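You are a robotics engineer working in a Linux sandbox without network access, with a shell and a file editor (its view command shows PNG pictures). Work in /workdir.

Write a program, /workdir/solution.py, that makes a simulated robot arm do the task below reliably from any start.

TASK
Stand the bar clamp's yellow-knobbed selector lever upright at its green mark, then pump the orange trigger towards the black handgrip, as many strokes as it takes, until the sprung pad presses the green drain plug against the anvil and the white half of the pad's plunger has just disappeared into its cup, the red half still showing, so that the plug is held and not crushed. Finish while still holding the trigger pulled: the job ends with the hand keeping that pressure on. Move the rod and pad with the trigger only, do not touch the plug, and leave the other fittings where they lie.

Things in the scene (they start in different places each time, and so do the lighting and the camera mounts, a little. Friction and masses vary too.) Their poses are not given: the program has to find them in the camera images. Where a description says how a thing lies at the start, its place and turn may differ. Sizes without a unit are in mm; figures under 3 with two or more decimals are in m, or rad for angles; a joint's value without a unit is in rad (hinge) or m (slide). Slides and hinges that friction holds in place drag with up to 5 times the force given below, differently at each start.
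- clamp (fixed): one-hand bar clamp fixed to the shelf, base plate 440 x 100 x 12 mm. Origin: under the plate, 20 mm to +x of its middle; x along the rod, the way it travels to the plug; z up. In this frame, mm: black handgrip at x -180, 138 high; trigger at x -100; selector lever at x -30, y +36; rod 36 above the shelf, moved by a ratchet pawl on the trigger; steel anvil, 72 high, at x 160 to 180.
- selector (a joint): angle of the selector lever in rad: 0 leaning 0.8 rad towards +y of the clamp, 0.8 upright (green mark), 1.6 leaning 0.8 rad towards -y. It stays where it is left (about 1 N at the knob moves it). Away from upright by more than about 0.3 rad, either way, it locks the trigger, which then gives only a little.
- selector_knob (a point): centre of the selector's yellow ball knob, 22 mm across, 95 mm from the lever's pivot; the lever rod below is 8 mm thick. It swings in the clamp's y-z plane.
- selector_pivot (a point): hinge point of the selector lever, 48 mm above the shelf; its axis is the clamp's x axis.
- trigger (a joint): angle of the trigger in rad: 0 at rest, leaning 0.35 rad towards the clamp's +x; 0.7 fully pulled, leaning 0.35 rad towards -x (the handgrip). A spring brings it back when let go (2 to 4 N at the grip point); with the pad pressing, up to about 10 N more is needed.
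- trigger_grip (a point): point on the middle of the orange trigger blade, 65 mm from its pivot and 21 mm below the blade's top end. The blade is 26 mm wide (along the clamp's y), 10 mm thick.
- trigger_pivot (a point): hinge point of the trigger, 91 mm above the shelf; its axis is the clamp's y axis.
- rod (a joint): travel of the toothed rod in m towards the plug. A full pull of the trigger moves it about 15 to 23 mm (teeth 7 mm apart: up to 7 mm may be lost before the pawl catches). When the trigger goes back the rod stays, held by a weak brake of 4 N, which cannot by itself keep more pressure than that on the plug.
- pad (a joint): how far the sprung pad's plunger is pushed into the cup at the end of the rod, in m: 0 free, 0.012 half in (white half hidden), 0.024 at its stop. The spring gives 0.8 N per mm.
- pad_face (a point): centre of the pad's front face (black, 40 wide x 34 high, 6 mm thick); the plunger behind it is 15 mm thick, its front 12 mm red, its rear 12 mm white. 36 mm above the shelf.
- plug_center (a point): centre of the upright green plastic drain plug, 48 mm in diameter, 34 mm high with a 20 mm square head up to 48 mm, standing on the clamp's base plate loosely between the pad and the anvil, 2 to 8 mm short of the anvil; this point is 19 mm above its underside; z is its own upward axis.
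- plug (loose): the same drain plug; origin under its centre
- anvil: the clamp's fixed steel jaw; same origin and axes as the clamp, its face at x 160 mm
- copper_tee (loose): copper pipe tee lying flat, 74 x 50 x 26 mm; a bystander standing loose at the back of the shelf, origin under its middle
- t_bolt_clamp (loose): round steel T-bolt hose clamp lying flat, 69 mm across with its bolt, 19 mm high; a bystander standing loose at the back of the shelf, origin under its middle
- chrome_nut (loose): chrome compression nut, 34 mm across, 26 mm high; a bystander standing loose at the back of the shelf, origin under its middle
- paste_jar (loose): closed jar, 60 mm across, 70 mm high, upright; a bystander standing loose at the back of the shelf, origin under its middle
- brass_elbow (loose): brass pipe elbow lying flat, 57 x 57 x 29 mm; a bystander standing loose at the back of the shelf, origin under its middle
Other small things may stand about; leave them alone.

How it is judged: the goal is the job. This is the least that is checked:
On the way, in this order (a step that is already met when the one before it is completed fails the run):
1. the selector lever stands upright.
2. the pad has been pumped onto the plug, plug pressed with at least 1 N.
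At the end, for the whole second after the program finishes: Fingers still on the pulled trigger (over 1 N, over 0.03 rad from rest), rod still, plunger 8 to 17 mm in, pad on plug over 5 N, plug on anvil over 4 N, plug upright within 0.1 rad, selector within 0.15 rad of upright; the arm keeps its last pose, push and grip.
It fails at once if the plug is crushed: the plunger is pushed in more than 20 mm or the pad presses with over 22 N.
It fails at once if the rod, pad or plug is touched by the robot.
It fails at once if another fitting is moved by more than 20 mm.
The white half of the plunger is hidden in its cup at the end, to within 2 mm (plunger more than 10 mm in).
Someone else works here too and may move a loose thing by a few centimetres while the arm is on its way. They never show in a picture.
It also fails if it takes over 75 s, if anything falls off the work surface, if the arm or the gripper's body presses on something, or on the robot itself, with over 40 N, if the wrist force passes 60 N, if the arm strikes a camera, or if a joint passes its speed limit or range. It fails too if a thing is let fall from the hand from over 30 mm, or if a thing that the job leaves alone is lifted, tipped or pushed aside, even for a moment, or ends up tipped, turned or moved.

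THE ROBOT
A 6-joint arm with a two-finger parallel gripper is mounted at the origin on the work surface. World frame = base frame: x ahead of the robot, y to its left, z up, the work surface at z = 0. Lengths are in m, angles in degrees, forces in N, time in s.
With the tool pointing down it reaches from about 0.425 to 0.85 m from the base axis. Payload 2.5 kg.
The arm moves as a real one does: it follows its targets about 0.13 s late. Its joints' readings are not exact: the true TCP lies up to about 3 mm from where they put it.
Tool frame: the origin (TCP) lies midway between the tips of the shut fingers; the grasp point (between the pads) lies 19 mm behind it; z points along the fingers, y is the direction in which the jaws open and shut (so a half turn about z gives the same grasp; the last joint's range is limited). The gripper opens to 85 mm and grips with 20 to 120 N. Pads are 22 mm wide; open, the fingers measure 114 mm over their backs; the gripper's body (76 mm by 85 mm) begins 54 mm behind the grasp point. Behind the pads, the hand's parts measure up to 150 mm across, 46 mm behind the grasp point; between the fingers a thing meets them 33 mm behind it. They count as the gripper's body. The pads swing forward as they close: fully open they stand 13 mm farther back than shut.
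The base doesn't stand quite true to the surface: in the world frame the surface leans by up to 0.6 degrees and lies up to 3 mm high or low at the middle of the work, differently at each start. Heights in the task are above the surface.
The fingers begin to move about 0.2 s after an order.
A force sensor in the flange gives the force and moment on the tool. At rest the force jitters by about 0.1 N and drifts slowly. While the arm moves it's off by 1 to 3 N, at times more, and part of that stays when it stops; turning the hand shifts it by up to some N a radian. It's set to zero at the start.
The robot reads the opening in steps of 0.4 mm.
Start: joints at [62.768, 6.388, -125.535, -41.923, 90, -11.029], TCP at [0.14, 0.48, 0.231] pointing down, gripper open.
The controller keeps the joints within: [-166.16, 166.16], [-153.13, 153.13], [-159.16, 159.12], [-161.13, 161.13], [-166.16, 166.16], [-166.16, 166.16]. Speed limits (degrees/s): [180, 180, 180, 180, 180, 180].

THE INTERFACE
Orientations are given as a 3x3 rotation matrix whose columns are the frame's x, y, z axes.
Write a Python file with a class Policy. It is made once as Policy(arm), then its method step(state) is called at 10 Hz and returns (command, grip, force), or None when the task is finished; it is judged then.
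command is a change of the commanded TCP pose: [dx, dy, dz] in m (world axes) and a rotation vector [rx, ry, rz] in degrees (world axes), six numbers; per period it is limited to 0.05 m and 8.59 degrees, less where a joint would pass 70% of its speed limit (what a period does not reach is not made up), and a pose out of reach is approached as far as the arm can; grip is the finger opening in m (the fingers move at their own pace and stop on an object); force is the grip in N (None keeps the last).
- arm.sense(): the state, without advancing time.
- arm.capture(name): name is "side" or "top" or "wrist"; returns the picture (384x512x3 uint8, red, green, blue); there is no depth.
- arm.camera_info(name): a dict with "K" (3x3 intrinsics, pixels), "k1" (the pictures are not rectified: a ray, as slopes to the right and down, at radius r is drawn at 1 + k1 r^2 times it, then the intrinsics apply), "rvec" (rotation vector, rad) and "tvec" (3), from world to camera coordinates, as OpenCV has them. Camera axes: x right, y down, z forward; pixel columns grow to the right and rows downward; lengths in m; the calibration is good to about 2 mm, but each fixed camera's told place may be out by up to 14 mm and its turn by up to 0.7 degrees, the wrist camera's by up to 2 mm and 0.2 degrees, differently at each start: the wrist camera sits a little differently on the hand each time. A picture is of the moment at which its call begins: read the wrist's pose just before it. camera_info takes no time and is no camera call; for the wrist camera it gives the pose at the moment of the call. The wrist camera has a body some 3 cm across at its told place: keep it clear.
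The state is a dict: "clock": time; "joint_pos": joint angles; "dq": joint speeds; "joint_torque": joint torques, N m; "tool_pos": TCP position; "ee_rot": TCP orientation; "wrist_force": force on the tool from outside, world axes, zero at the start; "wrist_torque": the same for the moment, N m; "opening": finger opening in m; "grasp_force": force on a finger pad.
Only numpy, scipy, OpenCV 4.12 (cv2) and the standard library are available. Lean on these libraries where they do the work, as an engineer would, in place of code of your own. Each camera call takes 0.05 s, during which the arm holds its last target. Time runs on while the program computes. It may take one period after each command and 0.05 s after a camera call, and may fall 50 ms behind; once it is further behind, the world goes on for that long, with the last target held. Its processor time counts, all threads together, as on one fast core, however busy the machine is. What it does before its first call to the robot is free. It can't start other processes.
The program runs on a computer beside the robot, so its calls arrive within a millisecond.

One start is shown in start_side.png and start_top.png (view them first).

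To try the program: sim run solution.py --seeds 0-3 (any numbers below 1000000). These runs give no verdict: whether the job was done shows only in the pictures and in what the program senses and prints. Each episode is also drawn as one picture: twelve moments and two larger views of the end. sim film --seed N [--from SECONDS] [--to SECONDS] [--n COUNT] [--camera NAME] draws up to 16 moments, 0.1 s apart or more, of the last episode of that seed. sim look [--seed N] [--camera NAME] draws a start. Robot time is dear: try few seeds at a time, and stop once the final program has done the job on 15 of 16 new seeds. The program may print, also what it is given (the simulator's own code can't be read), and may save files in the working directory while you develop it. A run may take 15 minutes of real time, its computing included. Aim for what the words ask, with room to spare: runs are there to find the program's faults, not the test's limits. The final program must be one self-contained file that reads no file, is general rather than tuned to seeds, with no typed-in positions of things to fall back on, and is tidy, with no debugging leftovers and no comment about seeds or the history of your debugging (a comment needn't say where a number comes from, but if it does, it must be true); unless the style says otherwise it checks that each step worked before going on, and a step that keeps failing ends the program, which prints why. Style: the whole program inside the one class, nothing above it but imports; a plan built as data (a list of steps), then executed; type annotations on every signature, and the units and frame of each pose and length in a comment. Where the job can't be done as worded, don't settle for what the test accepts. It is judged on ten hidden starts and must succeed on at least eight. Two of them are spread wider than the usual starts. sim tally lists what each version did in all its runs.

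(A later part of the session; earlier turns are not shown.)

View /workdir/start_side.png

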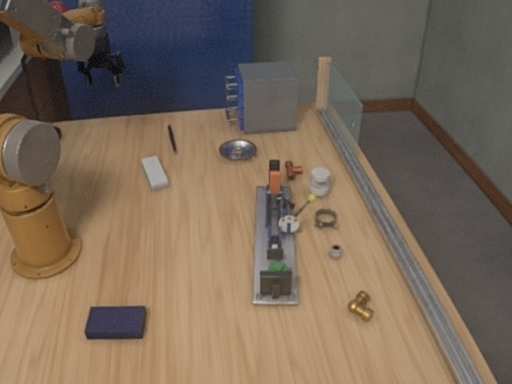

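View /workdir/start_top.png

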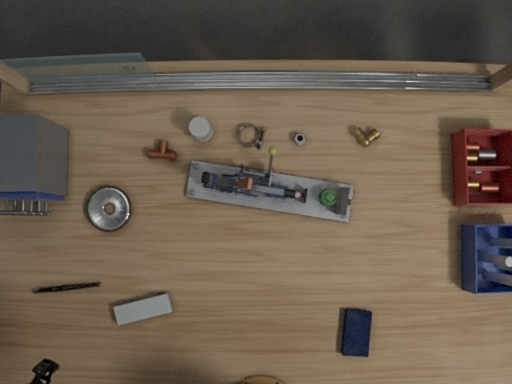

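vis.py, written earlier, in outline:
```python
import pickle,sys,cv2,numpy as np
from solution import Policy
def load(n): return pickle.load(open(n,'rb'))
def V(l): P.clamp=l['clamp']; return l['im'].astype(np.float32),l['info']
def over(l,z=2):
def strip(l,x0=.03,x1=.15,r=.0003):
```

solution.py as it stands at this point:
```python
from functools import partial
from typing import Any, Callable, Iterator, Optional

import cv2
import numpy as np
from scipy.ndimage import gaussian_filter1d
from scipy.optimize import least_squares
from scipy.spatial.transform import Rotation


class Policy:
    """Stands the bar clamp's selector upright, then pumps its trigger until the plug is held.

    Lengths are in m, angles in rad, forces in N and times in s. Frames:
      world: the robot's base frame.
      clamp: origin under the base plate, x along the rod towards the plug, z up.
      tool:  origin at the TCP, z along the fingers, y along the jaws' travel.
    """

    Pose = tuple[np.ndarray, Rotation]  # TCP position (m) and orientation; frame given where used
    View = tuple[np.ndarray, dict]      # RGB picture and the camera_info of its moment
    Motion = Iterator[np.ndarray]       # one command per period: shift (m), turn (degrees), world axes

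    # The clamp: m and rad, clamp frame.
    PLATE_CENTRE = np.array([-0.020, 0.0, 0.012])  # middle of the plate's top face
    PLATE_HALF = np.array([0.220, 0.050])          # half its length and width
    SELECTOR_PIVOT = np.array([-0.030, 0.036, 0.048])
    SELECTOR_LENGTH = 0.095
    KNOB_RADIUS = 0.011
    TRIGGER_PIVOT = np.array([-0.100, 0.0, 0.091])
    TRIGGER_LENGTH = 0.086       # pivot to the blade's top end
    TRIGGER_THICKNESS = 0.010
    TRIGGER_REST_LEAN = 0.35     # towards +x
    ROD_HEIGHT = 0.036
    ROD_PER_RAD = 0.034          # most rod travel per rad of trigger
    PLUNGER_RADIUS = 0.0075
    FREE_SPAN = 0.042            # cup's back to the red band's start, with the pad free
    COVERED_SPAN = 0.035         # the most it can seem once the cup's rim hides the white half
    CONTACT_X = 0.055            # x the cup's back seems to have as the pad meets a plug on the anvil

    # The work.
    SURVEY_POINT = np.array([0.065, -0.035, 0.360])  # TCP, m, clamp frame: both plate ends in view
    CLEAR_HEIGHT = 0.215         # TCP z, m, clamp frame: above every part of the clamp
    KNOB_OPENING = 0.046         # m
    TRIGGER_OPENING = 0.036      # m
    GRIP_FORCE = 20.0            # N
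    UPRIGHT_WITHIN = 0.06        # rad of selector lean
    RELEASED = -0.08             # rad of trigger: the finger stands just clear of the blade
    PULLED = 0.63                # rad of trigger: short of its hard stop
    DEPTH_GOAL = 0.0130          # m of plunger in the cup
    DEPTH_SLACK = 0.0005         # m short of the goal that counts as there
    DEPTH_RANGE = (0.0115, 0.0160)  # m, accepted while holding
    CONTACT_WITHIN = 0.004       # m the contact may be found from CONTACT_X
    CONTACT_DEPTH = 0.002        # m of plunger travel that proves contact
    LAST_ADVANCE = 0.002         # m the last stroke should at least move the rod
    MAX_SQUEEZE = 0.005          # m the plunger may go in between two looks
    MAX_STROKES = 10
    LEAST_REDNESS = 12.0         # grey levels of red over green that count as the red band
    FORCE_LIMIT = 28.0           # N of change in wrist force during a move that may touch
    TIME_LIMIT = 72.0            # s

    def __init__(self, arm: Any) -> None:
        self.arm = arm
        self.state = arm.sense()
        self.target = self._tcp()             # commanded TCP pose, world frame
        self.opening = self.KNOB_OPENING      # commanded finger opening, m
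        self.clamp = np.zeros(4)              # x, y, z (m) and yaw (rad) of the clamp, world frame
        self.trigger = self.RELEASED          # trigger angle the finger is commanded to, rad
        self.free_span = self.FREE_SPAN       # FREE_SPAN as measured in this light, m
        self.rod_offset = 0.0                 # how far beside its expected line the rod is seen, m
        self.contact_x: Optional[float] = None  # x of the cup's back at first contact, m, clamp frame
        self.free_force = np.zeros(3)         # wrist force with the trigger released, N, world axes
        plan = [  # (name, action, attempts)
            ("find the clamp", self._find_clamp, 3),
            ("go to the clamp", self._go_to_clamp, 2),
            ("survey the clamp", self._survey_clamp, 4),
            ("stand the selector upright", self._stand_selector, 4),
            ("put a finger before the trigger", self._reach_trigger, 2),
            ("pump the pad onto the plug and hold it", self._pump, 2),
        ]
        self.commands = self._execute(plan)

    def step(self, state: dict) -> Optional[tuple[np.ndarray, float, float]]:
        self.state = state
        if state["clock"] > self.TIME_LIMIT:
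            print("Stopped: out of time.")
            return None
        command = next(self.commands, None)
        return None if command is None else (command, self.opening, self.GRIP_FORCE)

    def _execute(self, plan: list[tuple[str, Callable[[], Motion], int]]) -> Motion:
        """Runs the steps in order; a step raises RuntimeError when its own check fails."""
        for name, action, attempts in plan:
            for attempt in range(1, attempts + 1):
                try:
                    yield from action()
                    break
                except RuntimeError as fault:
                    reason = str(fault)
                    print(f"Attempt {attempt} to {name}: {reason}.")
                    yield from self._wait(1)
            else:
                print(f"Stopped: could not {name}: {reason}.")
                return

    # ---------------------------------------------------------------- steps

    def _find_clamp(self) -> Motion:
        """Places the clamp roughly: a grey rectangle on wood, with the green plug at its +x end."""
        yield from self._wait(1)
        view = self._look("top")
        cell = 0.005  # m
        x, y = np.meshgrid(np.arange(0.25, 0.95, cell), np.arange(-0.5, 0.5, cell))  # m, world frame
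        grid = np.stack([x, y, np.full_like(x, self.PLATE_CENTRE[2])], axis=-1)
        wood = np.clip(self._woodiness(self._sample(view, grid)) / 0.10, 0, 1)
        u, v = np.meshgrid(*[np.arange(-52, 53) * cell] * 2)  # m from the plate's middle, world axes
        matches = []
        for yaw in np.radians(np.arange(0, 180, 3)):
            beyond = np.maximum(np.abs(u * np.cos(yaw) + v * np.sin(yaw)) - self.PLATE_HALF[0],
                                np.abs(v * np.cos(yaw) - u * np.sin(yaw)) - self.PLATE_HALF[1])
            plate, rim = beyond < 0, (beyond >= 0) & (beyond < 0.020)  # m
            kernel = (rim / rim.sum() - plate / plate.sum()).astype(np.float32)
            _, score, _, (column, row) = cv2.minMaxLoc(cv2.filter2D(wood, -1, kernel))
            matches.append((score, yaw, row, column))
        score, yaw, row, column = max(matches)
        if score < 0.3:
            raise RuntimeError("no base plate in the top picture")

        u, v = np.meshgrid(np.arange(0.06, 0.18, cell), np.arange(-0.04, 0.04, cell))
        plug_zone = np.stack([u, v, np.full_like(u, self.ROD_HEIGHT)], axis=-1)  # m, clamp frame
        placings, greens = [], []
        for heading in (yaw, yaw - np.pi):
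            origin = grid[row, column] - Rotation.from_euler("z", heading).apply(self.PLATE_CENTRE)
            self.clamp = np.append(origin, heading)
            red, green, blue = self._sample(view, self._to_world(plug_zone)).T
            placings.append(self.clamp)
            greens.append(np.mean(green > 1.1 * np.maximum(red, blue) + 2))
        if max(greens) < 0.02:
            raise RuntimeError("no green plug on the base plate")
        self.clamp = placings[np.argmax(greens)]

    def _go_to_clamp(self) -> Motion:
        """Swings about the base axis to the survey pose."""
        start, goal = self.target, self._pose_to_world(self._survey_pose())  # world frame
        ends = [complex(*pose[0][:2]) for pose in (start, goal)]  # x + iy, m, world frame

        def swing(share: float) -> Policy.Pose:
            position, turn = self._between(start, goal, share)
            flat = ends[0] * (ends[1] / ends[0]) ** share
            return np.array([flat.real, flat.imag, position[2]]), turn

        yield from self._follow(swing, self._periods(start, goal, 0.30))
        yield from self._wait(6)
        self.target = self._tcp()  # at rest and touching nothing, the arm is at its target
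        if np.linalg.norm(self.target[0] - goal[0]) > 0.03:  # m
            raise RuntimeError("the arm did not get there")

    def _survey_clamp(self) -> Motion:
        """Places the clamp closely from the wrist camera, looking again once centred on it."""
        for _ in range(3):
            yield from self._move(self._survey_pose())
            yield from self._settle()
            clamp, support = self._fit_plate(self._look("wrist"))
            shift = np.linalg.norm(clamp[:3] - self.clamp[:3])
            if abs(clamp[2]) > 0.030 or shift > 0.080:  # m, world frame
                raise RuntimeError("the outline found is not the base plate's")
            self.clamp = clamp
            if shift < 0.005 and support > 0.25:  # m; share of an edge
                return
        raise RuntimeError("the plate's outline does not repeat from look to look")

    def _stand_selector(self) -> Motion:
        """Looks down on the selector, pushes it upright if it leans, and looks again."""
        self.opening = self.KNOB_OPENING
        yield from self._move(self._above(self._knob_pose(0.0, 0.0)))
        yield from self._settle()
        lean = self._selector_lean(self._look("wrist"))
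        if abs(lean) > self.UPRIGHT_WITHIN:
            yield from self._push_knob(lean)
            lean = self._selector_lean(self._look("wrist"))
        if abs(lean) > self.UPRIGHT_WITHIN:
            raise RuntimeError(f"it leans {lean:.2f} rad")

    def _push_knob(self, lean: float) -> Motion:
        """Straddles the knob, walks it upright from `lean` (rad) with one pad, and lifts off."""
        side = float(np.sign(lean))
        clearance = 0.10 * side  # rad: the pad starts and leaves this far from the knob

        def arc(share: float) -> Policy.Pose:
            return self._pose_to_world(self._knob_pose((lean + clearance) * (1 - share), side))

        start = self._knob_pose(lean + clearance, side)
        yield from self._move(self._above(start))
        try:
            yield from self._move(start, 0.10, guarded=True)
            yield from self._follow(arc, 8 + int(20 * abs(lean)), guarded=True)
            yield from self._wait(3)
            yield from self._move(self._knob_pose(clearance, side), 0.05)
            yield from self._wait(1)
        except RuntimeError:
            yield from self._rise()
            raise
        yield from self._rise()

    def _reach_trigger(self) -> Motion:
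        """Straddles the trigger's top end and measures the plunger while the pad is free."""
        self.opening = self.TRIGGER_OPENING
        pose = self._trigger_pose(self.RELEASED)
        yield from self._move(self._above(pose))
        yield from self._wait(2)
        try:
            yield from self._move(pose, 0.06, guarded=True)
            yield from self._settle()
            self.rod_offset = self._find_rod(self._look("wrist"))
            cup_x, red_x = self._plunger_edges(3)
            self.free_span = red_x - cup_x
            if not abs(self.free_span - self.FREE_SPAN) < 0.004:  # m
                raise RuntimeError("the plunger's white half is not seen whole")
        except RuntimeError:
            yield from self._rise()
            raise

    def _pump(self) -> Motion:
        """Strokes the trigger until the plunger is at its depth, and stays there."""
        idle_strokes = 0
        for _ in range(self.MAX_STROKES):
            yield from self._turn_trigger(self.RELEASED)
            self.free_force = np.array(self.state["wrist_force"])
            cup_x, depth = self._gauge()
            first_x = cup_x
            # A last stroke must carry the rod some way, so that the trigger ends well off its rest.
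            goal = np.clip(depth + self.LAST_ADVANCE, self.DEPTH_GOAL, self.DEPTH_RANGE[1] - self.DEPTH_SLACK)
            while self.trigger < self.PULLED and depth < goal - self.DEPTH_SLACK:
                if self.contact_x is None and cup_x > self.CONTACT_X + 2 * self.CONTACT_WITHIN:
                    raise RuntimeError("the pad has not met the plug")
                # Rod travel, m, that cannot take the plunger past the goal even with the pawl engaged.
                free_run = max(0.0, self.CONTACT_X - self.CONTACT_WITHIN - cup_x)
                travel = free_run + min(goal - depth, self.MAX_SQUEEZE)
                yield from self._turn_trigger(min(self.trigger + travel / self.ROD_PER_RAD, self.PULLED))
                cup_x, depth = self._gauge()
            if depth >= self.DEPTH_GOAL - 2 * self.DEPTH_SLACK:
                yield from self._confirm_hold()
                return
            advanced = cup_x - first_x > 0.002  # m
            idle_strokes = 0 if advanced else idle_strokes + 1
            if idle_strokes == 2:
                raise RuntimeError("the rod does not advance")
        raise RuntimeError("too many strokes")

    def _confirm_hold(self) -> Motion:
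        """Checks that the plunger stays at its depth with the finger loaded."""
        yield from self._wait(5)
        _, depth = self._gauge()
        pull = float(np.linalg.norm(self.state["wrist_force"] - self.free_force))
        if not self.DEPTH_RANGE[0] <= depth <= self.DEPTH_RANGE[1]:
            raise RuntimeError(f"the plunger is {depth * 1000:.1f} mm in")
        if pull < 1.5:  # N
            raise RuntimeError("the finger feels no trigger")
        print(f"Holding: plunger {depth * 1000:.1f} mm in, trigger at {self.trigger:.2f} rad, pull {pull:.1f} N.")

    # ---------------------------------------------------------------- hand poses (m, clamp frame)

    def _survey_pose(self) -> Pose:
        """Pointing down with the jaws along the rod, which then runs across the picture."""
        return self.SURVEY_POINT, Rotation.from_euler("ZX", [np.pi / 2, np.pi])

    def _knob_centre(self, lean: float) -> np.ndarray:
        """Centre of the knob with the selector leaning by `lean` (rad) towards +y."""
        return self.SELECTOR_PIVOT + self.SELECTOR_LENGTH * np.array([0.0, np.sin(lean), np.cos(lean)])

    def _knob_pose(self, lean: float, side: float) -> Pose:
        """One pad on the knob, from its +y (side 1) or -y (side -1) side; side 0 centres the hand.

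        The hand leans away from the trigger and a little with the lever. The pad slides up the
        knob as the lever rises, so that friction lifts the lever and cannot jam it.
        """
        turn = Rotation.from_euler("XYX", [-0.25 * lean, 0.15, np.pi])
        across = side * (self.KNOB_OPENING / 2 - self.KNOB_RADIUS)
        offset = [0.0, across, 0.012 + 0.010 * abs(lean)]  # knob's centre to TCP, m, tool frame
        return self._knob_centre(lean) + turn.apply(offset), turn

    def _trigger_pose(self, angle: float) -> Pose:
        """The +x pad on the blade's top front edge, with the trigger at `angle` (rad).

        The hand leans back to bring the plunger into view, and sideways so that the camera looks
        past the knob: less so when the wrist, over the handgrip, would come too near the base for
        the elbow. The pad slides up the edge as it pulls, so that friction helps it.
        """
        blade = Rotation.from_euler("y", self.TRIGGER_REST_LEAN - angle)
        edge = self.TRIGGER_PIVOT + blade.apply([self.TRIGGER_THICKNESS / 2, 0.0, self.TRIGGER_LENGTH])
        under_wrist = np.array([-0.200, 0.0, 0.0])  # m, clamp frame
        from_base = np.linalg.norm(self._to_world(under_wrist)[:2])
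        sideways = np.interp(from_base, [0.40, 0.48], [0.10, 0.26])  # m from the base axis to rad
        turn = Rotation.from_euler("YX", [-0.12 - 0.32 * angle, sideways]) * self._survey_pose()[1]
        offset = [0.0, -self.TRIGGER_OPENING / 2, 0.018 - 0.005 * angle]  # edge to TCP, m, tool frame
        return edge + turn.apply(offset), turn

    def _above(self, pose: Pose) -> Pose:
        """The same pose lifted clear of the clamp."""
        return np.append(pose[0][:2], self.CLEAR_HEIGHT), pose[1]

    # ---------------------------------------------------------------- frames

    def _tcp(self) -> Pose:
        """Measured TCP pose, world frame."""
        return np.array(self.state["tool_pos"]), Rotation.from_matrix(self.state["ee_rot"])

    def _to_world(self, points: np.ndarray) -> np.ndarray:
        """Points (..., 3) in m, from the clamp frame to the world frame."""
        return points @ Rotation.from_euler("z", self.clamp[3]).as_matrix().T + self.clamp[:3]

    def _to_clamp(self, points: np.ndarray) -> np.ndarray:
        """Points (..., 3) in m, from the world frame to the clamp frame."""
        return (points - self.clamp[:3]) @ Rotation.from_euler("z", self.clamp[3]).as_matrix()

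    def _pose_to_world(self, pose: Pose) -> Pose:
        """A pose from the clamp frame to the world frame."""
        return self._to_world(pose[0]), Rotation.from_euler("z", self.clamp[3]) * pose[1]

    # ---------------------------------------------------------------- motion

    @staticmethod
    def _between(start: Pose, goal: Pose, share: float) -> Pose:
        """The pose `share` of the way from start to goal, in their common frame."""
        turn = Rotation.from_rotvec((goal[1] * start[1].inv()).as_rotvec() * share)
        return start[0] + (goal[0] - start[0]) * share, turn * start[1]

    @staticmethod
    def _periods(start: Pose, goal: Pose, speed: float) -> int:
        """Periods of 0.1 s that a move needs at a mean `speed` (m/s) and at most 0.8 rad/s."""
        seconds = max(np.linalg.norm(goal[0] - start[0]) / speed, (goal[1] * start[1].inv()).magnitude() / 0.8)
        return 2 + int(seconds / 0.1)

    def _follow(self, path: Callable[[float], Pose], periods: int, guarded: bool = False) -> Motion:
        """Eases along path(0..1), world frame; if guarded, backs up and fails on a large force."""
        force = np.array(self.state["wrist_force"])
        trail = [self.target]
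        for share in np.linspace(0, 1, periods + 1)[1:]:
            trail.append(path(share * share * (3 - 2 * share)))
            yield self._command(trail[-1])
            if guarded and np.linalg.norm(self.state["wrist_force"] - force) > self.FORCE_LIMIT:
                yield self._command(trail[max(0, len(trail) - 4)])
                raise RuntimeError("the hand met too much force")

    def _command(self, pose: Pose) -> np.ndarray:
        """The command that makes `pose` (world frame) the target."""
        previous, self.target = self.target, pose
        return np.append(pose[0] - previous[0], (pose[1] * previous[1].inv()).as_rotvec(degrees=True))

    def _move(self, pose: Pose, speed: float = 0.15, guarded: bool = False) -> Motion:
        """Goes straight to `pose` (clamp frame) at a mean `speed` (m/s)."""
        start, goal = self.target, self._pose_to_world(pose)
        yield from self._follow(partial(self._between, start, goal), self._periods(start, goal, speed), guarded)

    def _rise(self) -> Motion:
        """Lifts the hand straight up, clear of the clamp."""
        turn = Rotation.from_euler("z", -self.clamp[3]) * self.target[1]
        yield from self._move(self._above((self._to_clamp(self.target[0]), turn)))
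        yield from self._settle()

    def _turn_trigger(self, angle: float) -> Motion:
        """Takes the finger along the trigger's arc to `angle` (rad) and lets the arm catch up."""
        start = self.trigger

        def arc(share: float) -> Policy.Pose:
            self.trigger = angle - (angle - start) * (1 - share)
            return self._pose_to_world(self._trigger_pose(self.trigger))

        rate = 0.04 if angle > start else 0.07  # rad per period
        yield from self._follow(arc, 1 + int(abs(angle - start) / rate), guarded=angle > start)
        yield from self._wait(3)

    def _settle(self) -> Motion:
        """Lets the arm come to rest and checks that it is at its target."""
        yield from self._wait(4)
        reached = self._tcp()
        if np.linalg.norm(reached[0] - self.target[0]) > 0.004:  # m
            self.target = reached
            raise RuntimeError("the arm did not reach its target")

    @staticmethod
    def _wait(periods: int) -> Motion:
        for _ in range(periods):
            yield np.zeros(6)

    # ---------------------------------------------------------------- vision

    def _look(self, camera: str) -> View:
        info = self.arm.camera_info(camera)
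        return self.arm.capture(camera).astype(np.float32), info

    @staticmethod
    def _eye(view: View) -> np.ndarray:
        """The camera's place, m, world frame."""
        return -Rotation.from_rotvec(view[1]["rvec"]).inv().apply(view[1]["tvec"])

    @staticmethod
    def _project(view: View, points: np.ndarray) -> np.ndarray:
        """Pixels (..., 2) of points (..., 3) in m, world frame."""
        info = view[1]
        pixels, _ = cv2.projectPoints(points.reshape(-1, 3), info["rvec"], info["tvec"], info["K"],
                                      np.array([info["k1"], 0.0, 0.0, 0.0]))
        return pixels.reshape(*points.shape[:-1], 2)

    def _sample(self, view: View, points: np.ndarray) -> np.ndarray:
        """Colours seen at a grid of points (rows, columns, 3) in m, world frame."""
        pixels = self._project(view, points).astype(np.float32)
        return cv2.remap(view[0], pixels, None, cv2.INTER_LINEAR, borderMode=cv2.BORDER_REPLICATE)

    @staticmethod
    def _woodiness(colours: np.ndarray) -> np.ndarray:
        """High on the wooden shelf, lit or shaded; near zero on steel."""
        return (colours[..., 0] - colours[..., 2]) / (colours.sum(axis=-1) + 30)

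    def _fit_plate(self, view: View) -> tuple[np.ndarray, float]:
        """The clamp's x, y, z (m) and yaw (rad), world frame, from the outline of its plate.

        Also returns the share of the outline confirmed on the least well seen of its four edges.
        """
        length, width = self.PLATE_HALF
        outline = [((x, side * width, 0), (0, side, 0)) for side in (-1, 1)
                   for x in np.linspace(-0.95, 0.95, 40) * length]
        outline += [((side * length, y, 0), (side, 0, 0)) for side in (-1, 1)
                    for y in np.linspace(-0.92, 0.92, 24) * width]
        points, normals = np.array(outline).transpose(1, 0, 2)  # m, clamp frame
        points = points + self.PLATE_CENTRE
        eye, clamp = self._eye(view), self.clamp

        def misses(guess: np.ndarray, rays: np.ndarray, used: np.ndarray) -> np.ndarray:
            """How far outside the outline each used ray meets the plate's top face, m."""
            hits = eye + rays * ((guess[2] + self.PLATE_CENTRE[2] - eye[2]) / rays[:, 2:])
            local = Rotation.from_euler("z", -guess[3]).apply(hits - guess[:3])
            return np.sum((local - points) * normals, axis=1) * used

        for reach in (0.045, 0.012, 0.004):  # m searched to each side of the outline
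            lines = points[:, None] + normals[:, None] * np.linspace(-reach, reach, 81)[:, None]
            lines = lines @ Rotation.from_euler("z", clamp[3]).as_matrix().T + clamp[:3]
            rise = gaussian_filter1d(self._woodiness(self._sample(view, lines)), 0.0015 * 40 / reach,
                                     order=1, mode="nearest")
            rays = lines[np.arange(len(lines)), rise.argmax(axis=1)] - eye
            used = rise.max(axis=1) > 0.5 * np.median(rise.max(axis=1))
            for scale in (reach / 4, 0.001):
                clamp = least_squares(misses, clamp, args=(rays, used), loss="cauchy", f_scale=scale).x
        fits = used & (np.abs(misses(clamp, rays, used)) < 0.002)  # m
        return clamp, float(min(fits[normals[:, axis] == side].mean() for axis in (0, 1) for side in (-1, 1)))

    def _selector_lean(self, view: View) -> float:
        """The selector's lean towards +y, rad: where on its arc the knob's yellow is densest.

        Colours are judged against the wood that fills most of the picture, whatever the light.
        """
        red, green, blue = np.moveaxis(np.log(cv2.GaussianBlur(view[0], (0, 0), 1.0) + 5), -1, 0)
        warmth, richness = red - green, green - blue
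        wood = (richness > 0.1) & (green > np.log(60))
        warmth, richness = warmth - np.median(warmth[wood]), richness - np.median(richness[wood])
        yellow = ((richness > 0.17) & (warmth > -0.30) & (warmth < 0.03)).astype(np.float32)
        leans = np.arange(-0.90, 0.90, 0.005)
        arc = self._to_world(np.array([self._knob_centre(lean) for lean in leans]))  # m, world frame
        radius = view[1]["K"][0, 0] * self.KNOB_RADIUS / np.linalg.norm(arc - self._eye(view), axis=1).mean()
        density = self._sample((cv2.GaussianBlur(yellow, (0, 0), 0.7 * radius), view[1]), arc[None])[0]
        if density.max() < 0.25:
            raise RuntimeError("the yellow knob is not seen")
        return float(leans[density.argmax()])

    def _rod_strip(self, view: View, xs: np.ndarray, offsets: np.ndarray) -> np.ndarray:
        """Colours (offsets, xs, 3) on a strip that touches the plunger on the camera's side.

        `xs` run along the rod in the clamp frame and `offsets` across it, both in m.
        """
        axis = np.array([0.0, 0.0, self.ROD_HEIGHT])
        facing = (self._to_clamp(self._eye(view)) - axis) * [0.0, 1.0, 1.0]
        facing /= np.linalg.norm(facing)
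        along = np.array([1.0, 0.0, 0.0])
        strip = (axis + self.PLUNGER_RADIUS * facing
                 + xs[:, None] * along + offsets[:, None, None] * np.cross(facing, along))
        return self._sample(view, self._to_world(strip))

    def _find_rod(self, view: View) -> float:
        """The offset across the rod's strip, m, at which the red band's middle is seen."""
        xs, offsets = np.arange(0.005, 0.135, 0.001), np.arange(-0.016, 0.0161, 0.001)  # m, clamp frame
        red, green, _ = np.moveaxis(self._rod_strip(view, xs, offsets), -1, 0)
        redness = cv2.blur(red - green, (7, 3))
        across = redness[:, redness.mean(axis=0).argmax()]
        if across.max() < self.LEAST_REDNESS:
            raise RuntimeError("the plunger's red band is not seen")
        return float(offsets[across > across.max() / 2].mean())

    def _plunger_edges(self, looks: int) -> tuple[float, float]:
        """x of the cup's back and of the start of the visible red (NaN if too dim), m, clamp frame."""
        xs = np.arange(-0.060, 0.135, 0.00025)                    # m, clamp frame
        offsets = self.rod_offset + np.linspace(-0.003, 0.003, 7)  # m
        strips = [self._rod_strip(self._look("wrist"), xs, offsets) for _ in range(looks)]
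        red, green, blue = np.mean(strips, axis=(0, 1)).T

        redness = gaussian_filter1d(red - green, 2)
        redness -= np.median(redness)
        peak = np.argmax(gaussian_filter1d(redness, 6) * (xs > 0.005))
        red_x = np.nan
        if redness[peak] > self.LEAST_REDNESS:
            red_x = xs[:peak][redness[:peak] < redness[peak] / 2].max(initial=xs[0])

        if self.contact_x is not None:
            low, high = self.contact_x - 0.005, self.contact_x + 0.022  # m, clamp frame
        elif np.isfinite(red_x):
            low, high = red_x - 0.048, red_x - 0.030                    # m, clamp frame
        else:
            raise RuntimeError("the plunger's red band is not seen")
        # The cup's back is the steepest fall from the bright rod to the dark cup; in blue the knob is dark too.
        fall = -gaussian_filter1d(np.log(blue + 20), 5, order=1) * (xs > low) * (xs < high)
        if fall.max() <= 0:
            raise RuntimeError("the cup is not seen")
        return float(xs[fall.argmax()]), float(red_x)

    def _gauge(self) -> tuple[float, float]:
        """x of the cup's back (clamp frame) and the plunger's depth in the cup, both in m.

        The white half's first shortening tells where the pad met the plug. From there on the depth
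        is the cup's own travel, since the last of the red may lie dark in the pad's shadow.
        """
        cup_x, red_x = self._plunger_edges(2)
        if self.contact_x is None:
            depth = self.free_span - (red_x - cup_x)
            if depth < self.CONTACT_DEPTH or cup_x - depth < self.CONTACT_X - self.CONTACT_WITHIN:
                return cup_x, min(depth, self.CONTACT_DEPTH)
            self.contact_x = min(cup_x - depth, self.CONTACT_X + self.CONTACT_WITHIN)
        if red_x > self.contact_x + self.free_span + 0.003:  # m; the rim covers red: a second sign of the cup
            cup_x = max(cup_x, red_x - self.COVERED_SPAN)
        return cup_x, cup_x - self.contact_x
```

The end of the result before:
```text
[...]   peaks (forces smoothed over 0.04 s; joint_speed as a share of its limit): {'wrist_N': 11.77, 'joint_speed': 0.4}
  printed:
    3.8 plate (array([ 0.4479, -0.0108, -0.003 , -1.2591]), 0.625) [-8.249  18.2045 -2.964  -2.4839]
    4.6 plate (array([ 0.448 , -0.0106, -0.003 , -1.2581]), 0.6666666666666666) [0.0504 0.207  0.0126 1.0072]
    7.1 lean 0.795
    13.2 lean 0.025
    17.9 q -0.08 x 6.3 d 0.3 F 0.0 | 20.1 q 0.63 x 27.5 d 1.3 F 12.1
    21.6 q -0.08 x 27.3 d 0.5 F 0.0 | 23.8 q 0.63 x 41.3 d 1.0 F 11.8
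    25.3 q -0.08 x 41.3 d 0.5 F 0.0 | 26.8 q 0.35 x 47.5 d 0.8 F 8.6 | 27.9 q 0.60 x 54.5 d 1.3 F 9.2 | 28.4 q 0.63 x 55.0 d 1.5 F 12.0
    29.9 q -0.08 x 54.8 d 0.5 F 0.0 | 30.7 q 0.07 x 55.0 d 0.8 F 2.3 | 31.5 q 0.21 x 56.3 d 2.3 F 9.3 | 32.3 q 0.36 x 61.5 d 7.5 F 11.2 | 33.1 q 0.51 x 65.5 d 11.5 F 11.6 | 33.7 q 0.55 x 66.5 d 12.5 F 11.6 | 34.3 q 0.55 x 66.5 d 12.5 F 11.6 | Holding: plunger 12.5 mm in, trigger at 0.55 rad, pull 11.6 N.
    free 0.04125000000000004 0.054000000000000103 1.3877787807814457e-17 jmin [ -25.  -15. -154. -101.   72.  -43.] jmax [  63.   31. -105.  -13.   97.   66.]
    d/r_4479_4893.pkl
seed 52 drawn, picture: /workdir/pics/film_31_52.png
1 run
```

```bash
cd /workdir; python3 - <<'E'
from vis import *
J=[]
for n in ['d/r_6061_4321.pkl','d/r_4335_4080.pkl','d/r_4756_5531.pkl','d/r_4479_4893.pkl']:
    L,T=load(n); G=[l for l in L if 'g' in l]; J+=[strip(l) for l in G[-5:-1]]
cv2.imwrite('n.png',grid(J,4))
E
```

View /workdir/n.png

View /workdir/pics/film_30_41.png

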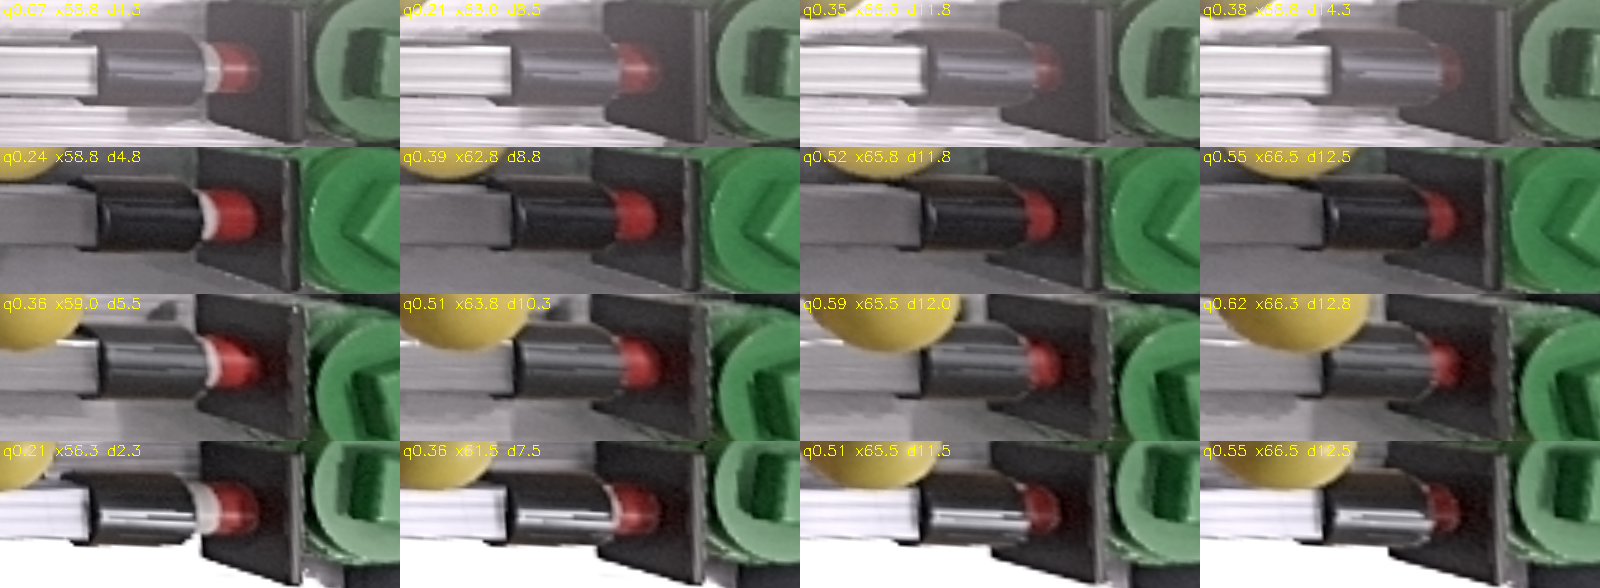

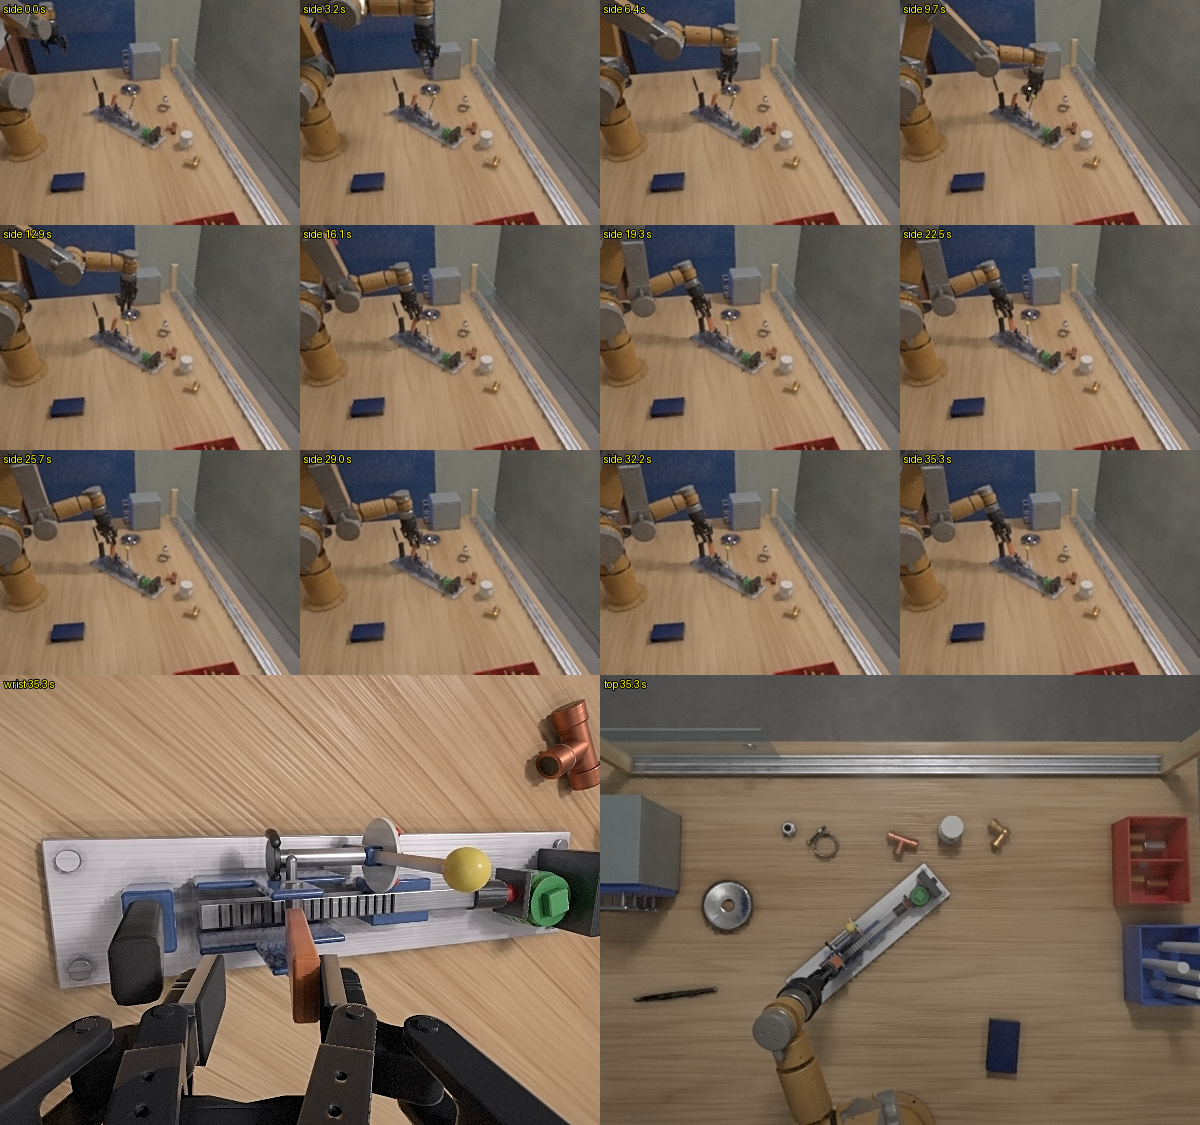

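```bash
cd /workdir; sed -i 's/DEPTH_GOAL = 0.0130 /DEPTH_GOAL = 0.0132 /' solution.py; python3 - <<'E' && sim run solution.py --seeds 200-203 && sim run solution.py --seeds 204-207
import re,ast
s=open('solution.py').read()
d=set(re.findall(r'^    ([A-Z_]{3,}) =',s,re.M)); u=set(re.findall(r'self\.([A-Z_]{3,})\b',s)); print(d-u,u-d); assert not u-d
for f in ast.walk(ast.parse(s)):
    assert not isinstance(f,ast.Lambda)
    if isinstance(f,ast.FunctionDef): assert f.returns and all(a.annotation or a.arg=='self' for a in f.args.args),f.name
print(max(map(len,s.split('\n'))))
E
```

```text
set() set()
114
seed 200: ran (30.33 s, 0.08 s of it while the program computed)
  peaks (forces smoothed over 0.04 s; joint_speed as a share of its limit): {'wrist_N': 9.99, 'joint_speed': 0.46}
  printed:
    Holding: plunger 13.3 mm in, trigger at 0.30 rad, pull 10.1 N.
seed 201: ran (30.62 s, 0.07 s of it while the program computed)
  peaks (forces smoothed over 0.04 s; joint_speed as a share of its limit): {'wrist_N': 10.91, 'joint_speed': 0.38}
  printed:
    Holding: plunger 13.0 mm in, trigger at 0.35 rad, pull 11.1 N.
seed 202: ran (30.72 s, 0.07 s of it while the program computed)
  peaks (forces smoothed over 0.04 s; joint_speed as a share of its limit): {'wrist_N': 12.5, 'joint_speed': 0.45}
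  printed:
    Holding: plunger 12.8 mm in, trigger at 0.36 rad, pull 11.6 N.
seed 203: ran (31.03 s, 0.08 s of it while the program computed)
  peaks (forces smoothed over 0.04 s; joint_speed as a share of its limit): {'wrist_N': 10.36, 'joint_speed': 0.39}
  printed:
    Holding: plunger 12.8 mm in, trigger at 0.59 rad, pull 10.7 N.
seed 200 drawn, picture: /workdir/pics/film_35_200.png
seed 201 drawn, picture: /workdir/pics/film_35_201.png
seed 202 drawn, picture: /workdir/pics/film_35_202.png
seed 203 drawn, picture: /workdir/pics/film_35_203.png
4 run
seed 204: ran (26.37 s, 0.12 s of it while the program computed)
  peaks (forces smoothed over 0.04 s; joint_speed as a share of its limit): {'wrist_N': 8.56, 'joint_speed': 0.38}
  printed:
    Holding: plunger 13.0 mm in, trigger at 0.56 rad, pull 8.8 N.
seed 205: ran (30.11 s, 0.11 s of it while the program computed)
  peaks (forces smoothed over 0.04 s; joint_speed as a share of its limit): {'wrist_N': 12.1, 'joint_speed': 0.39}
  printed:
    Holding: plunger 13.0 mm in, trigger at 0.35 rad, pull 12.6 N.
seed 206: ran (29.75 s, 0.1 s of it while the program computed)
  peaks (forces smoothed over 0.04 s; joint_speed as a share of its limit): {'wrist_N': 12.76, 'joint_speed': 0.39}
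  printed:
    Holding: plunger 13.0 mm in, trigger at 0.36 rad, pull 13.6 N.
seed 207: ran (28.36 s, 0.11 s of it while the program computed)
  peaks (forces smoothed over 0.04 s; joint_speed as a share of its limit): {'wrist_N': 12.42, 'joint_speed': 0.38}
  printed:
    Holding: plunger 12.8 mm in, trigger at 0.62 rad, pull 11.1 N.
seed 204 drawn, picture: /workdir/pics/film_39_204.png
seed 205 drawn, picture: /workdir/pics/film_39_205.png
seed 206 drawn, picture: /workdir/pics/film_39_206.png
seed 207 drawn, picture: /workdir/pics/film_39_207.png
4 run
```

```bash
cd /workdir; sim run solution.py --seeds 208-211 && sim run solution.py --seeds 212-215; python3 - <<'E'
from vis import *
import glob
A=[];B=[]
for s in range(200,216):
    im=cv2.imread(glob.glob(f'pics/film_*_{s}.png')[0])
    a=cv2.resize(im[835:1045,260:600],None,fx=1.45,fy=1.45,interpolation=cv2.INTER_CUBIC); cv2.putText(a,str(s),(4,20),0,.7,(0,255,255),2); A.append(a)
    B.append(np.hstack([im[50:225,70:270],im[500:675,970:1170]]))
cv2.imwrite('m.png',grid(A,4)); cv2.imwrite('n.png',cv2.resize(grid(B,4),None,fx=1.2,fy=1.2))
E
```

View /workdir/m.png

View /workdir/n.png

```text
seed 208: ran (34.8 s, 0.1 s of it while the program computed)
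  peaks (forces smoothed over 0.04 s; joint_speed as a share of its limit): {'wrist_N': 11.91, 'joint_speed': 0.41}
  printed:
    Holding: plunger 12.8 mm in, trigger at 0.61 rad, pull 11.6 N.
seed 209: ran (35.74 s, 0.09 s of it while the program computed)
  peaks (forces smoothed over 0.04 s; joint_speed as a share of its limit): {'wrist_N': 9.35, 'joint_speed': 0.45}
  printed:
    Holding: plunger 13.3 mm in, trigger at 0.40 rad, pull 10.1 N.
seed 210: ran (35.14 s, 0.09 s of it while the program computed)
  peaks (forces smoothed over 0.04 s; joint_speed as a share of its limit): {'wrist_N': 12.79, 'joint_speed': 0.38}
  printed:
    Holding: plunger 13.5 mm in, trigger at 0.42 rad, pull 13.1 N.
seed 211: ran (31.15 s, 0.1 s of it while the program computed)
  peaks (forces smoothed over 0.04 s; joint_speed as a share of its limit): {'wrist_N': 9.95, 'joint_speed': 0.47}
  printed:
    Holding: plunger 13.3 mm in, trigger at 0.34 rad, pull 9.3 N.
seed 208 drawn, picture: /workdir/pics/film_43_208.png
seed 209 drawn, picture: /workdir/pics/film_43_209.png
seed 210 drawn, picture: /workdir/pics/film_43_210.png
seed 211 drawn, picture: /workdir/pics/film_43_211.png
4 run
seed 212: ran (31.04 s, 0.09 s of it while the program computed)
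  peaks (forces smoothed over 0.04 s; joint_speed as a share of its limit): {'wrist_N': 12.98, 'joint_speed': 0.39}
  printed:
    Holding: plunger 12.8 mm in, trigger at 0.36 rad, pull 13.7 N.
seed 213: ran (35.74 s, 0.09 s of it while the program computed)
  peaks (forces smoothed over 0.04 s; joint_speed as a share of its limit): {'wrist_N': 11.67, 'joint_speed': 0.43}
  printed:
    Holding: plunger 13.0 mm in, trigger at 0.63 rad, pull 12.5 N.
seed 214: ran (31.34 s, 0.09 s of it while the program computed)
  peaks (forces smoothed over 0.04 s; joint_speed as a share of its limit): {'wrist_N': 12.5, 'joint_speed': 0.48}
  printed:
    Holding: plunger 13.0 mm in, trigger at 0.36 rad, pull 12.9 N.
seed 215: ran (29.33 s, 0.08 s of it while the program computed)
  peaks (forces smoothed over 0.04 s; joint_speed as a share of its limit): {'wrist_N': 9.45, 'joint_speed': 0.4}
  printed:
    Holding: plunger 13.0 mm in, trigger at 0.34 rad, pull 9.5 N.
seed 212 drawn, picture: /workdir/pics/film_47_212.png
seed 213 drawn, picture: /workdir/pics/film_47_213.png
seed 214 drawn, picture: /workdir/pics/film_47_214.png
seed 215 drawn, picture: /workdir/pics/film_47_215.png
4 run
```

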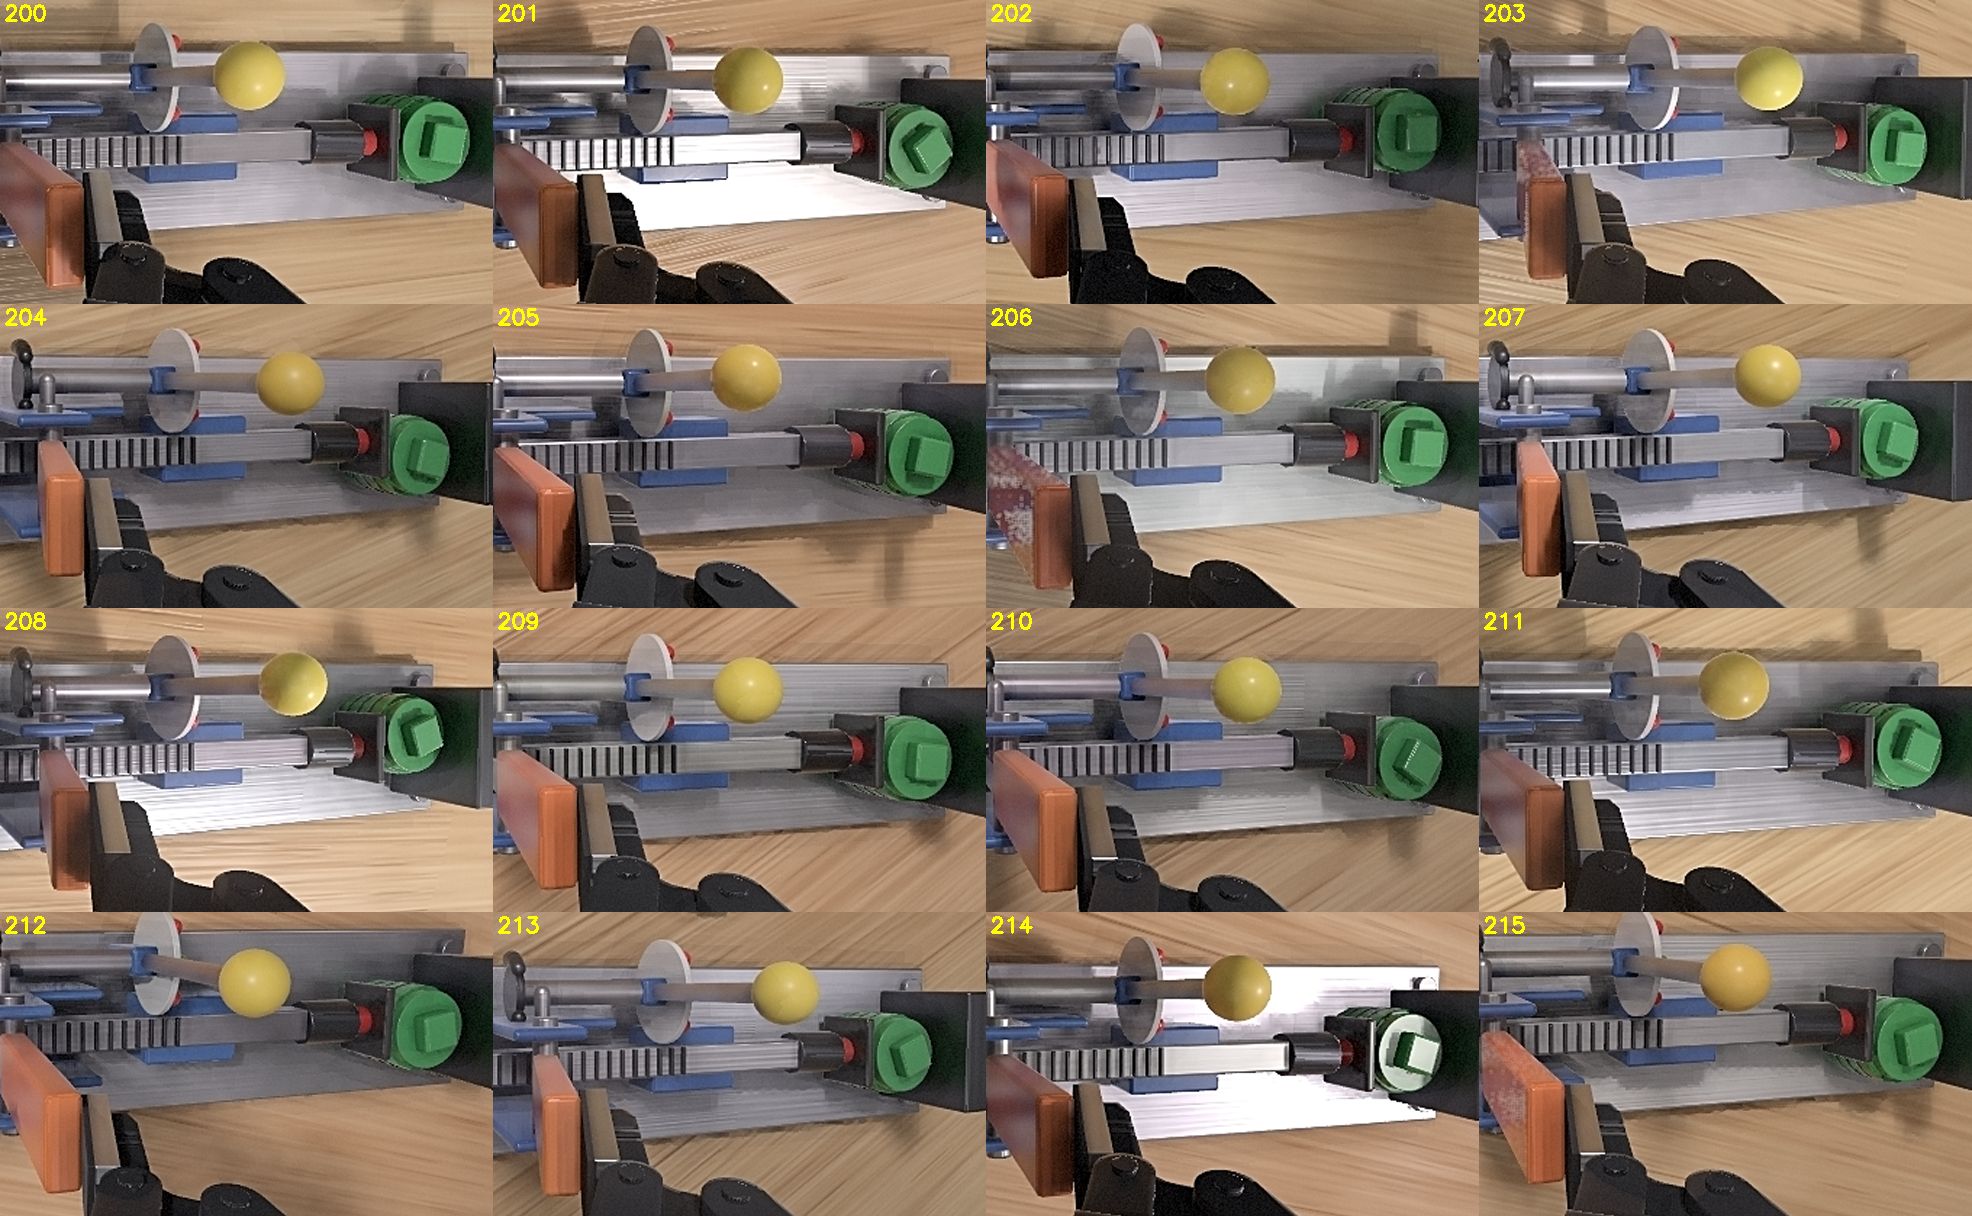

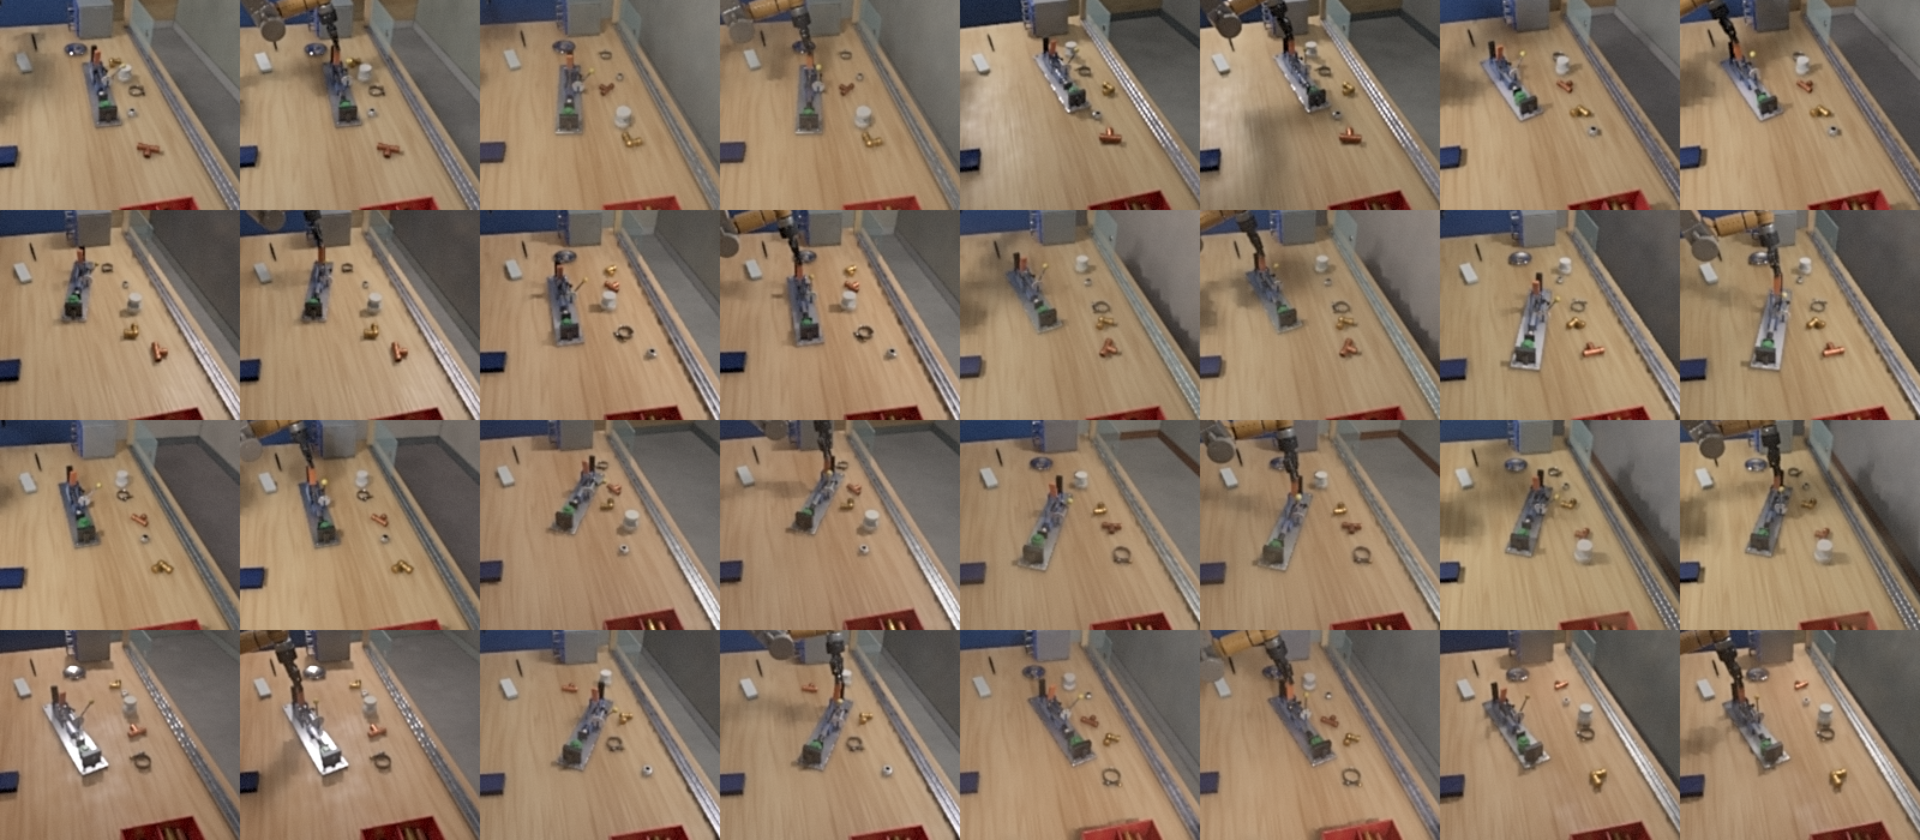

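```bash
cd /workdir; sim tally; rm -rf d __pycache__ p0.py p1.py off.py vis.py g.py k.py kin.py opt.py dist.py ed.py dev.py tail.py stress.py v1.py looks.txt m.png n.png; ls; sed -n 20,62p solution.py
```

```text
version 1, p0.py: 1 runs, on seeds 1; peak wrist force 0 N, highest fall 0 mm, largest shift of a thing to be left alone 0 mm
version 2, p1.py: 1 runs, on seeds 1; peak wrist force 2 N, highest fall 0 mm, largest shift of a thing to be left alone 0 mm
version 3, dev.py: 1 runs, on seeds 1; peak wrist force 12 N, highest fall 0 mm, largest shift of a thing to be left alone 0 mm
version 4, dev.py: 8 runs, on seeds 1-6; peak wrist force 14 N, highest fall 0 mm, largest shift of a thing to be left alone 0 mm
version 5, dev.py: 4 runs, on seeds 2-5; peak wrist force 14 N, highest fall 0 mm, largest shift of a thing to be left alone 0 mm
version 6, dev.py: 1 runs, on seeds 7; peak wrist force 13 N, highest fall 0 mm, largest shift of a thing to be left alone 0 mm
version 7, solution.py: 8 runs, on seeds 100-107; peak wrist force 16 N, highest fall 0 mm, largest shift of a thing to be left alone 0 mm
version 8, dev.py: 3 runs, on seeds 101,104,106; peak wrist force 16 N, highest fall 0 mm, largest shift of a thing to be left alone 0 mm
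version 9, dev.py: 4 runs, on seeds 24,41,52,104; peak wrist force 13 N, highest fall 0 mm, largest shift of a thing to be left alone 0 mm
version 10, solution.py as it stands: 16 runs, on seeds 200-215; peak wrist force 13 N, highest fall 0 mm, largest shift of a thing to be left alone 0 mm
pics
solution.py
start_side.png
start_top.png
    Pose = tuple[np.ndarray, Rotation]  # TCP position (m) and orientation; frame given where used
    View = tuple[np.ndarray, dict]      # RGB picture and the camera_info of its moment
    Motion = Iterator[np.ndarray]       # one command per period: shift (m), turn (degrees), world axes

    # The clamp: m and rad, clamp frame.
    PLATE_CENTRE = np.array([-0.020, 0.0, 0.012])  # middle of the plate's top face
    PLATE_HALF = np.array([0.220, 0.050])          # half its length and width
    SELECTOR_PIVOT = np.array([-0.030, 0.036, 0.048])
    SELECTOR_LENGTH = 0.095
    KNOB_RADIUS = 0.011
    TRIGGER_PIVOT = np.array([-0.100, 0.0, 0.091])
    TRIGGER_LENGTH = 0.086       # pivot to the blade's top end
    TRIGGER_THICKNESS = 0.010
    TRIGGER_REST_LEAN = 0.35     # towards +x
    ROD_HEIGHT = 0.036
    ROD_PER_RAD = 0.034          # most rod travel per rad of trigger
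    PLUNGER_RADIUS = 0.0075
    FREE_SPAN = 0.042            # cup's back to the red band's start, with the pad free
    COVERED_SPAN = 0.035         # the most it can seem once the cup's rim hides the white half
    CONTACT_X = 0.055            # x the cup's back seems to have as the pad meets a plug on the anvil

    # The work.
    SURVEY_POINT = np.array([0.065, -0.035, 0.360])  # TCP, m, clamp frame: both plate ends in view
    CLEAR_HEIGHT = 0.215         # TCP z, m, clamp frame: above every part of the clamp
    KNOB_OPENING = 0.046         # m
    TRIGGER_OPENING = 0.036      # m
    GRIP_FORCE = 20.0            # N
    UPRIGHT_WITHIN = 0.06        # rad of selector lean
    RELEASED = -0.08             # rad of trigger: the finger stands just clear of the blade
    PULLED = 0.63                # rad of trigger: short of its hard stop
    DEPTH_GOAL = 0.0132          # m of plunger in the cup
    DEPTH_SLACK = 0.0005         # m short of the goal that counts as there
    DEPTH_RANGE = (0.0115, 0.0160)  # m, accepted while holding
    CONTACT_WITHIN = 0.004       # m the contact may be found from CONTACT_X
    CONTACT_DEPTH = 0.002        # m of plunger travel that proves contact
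    LAST_ADVANCE = 0.002         # m the last stroke should at least move the rod
    MAX_SQUEEZE = 0.005          # m the plunger may go in between two looks
    MAX_STROKES = 10
    LEAST_REDNESS = 12.0         # grey levels of red over green that count as the red band
    FORCE_LIMIT = 28.0           # N of change in wrist force during a move that may touch
    TIME_LIMIT = 72.0            # s

    def __init__(self, arm: Any) -> None:
```

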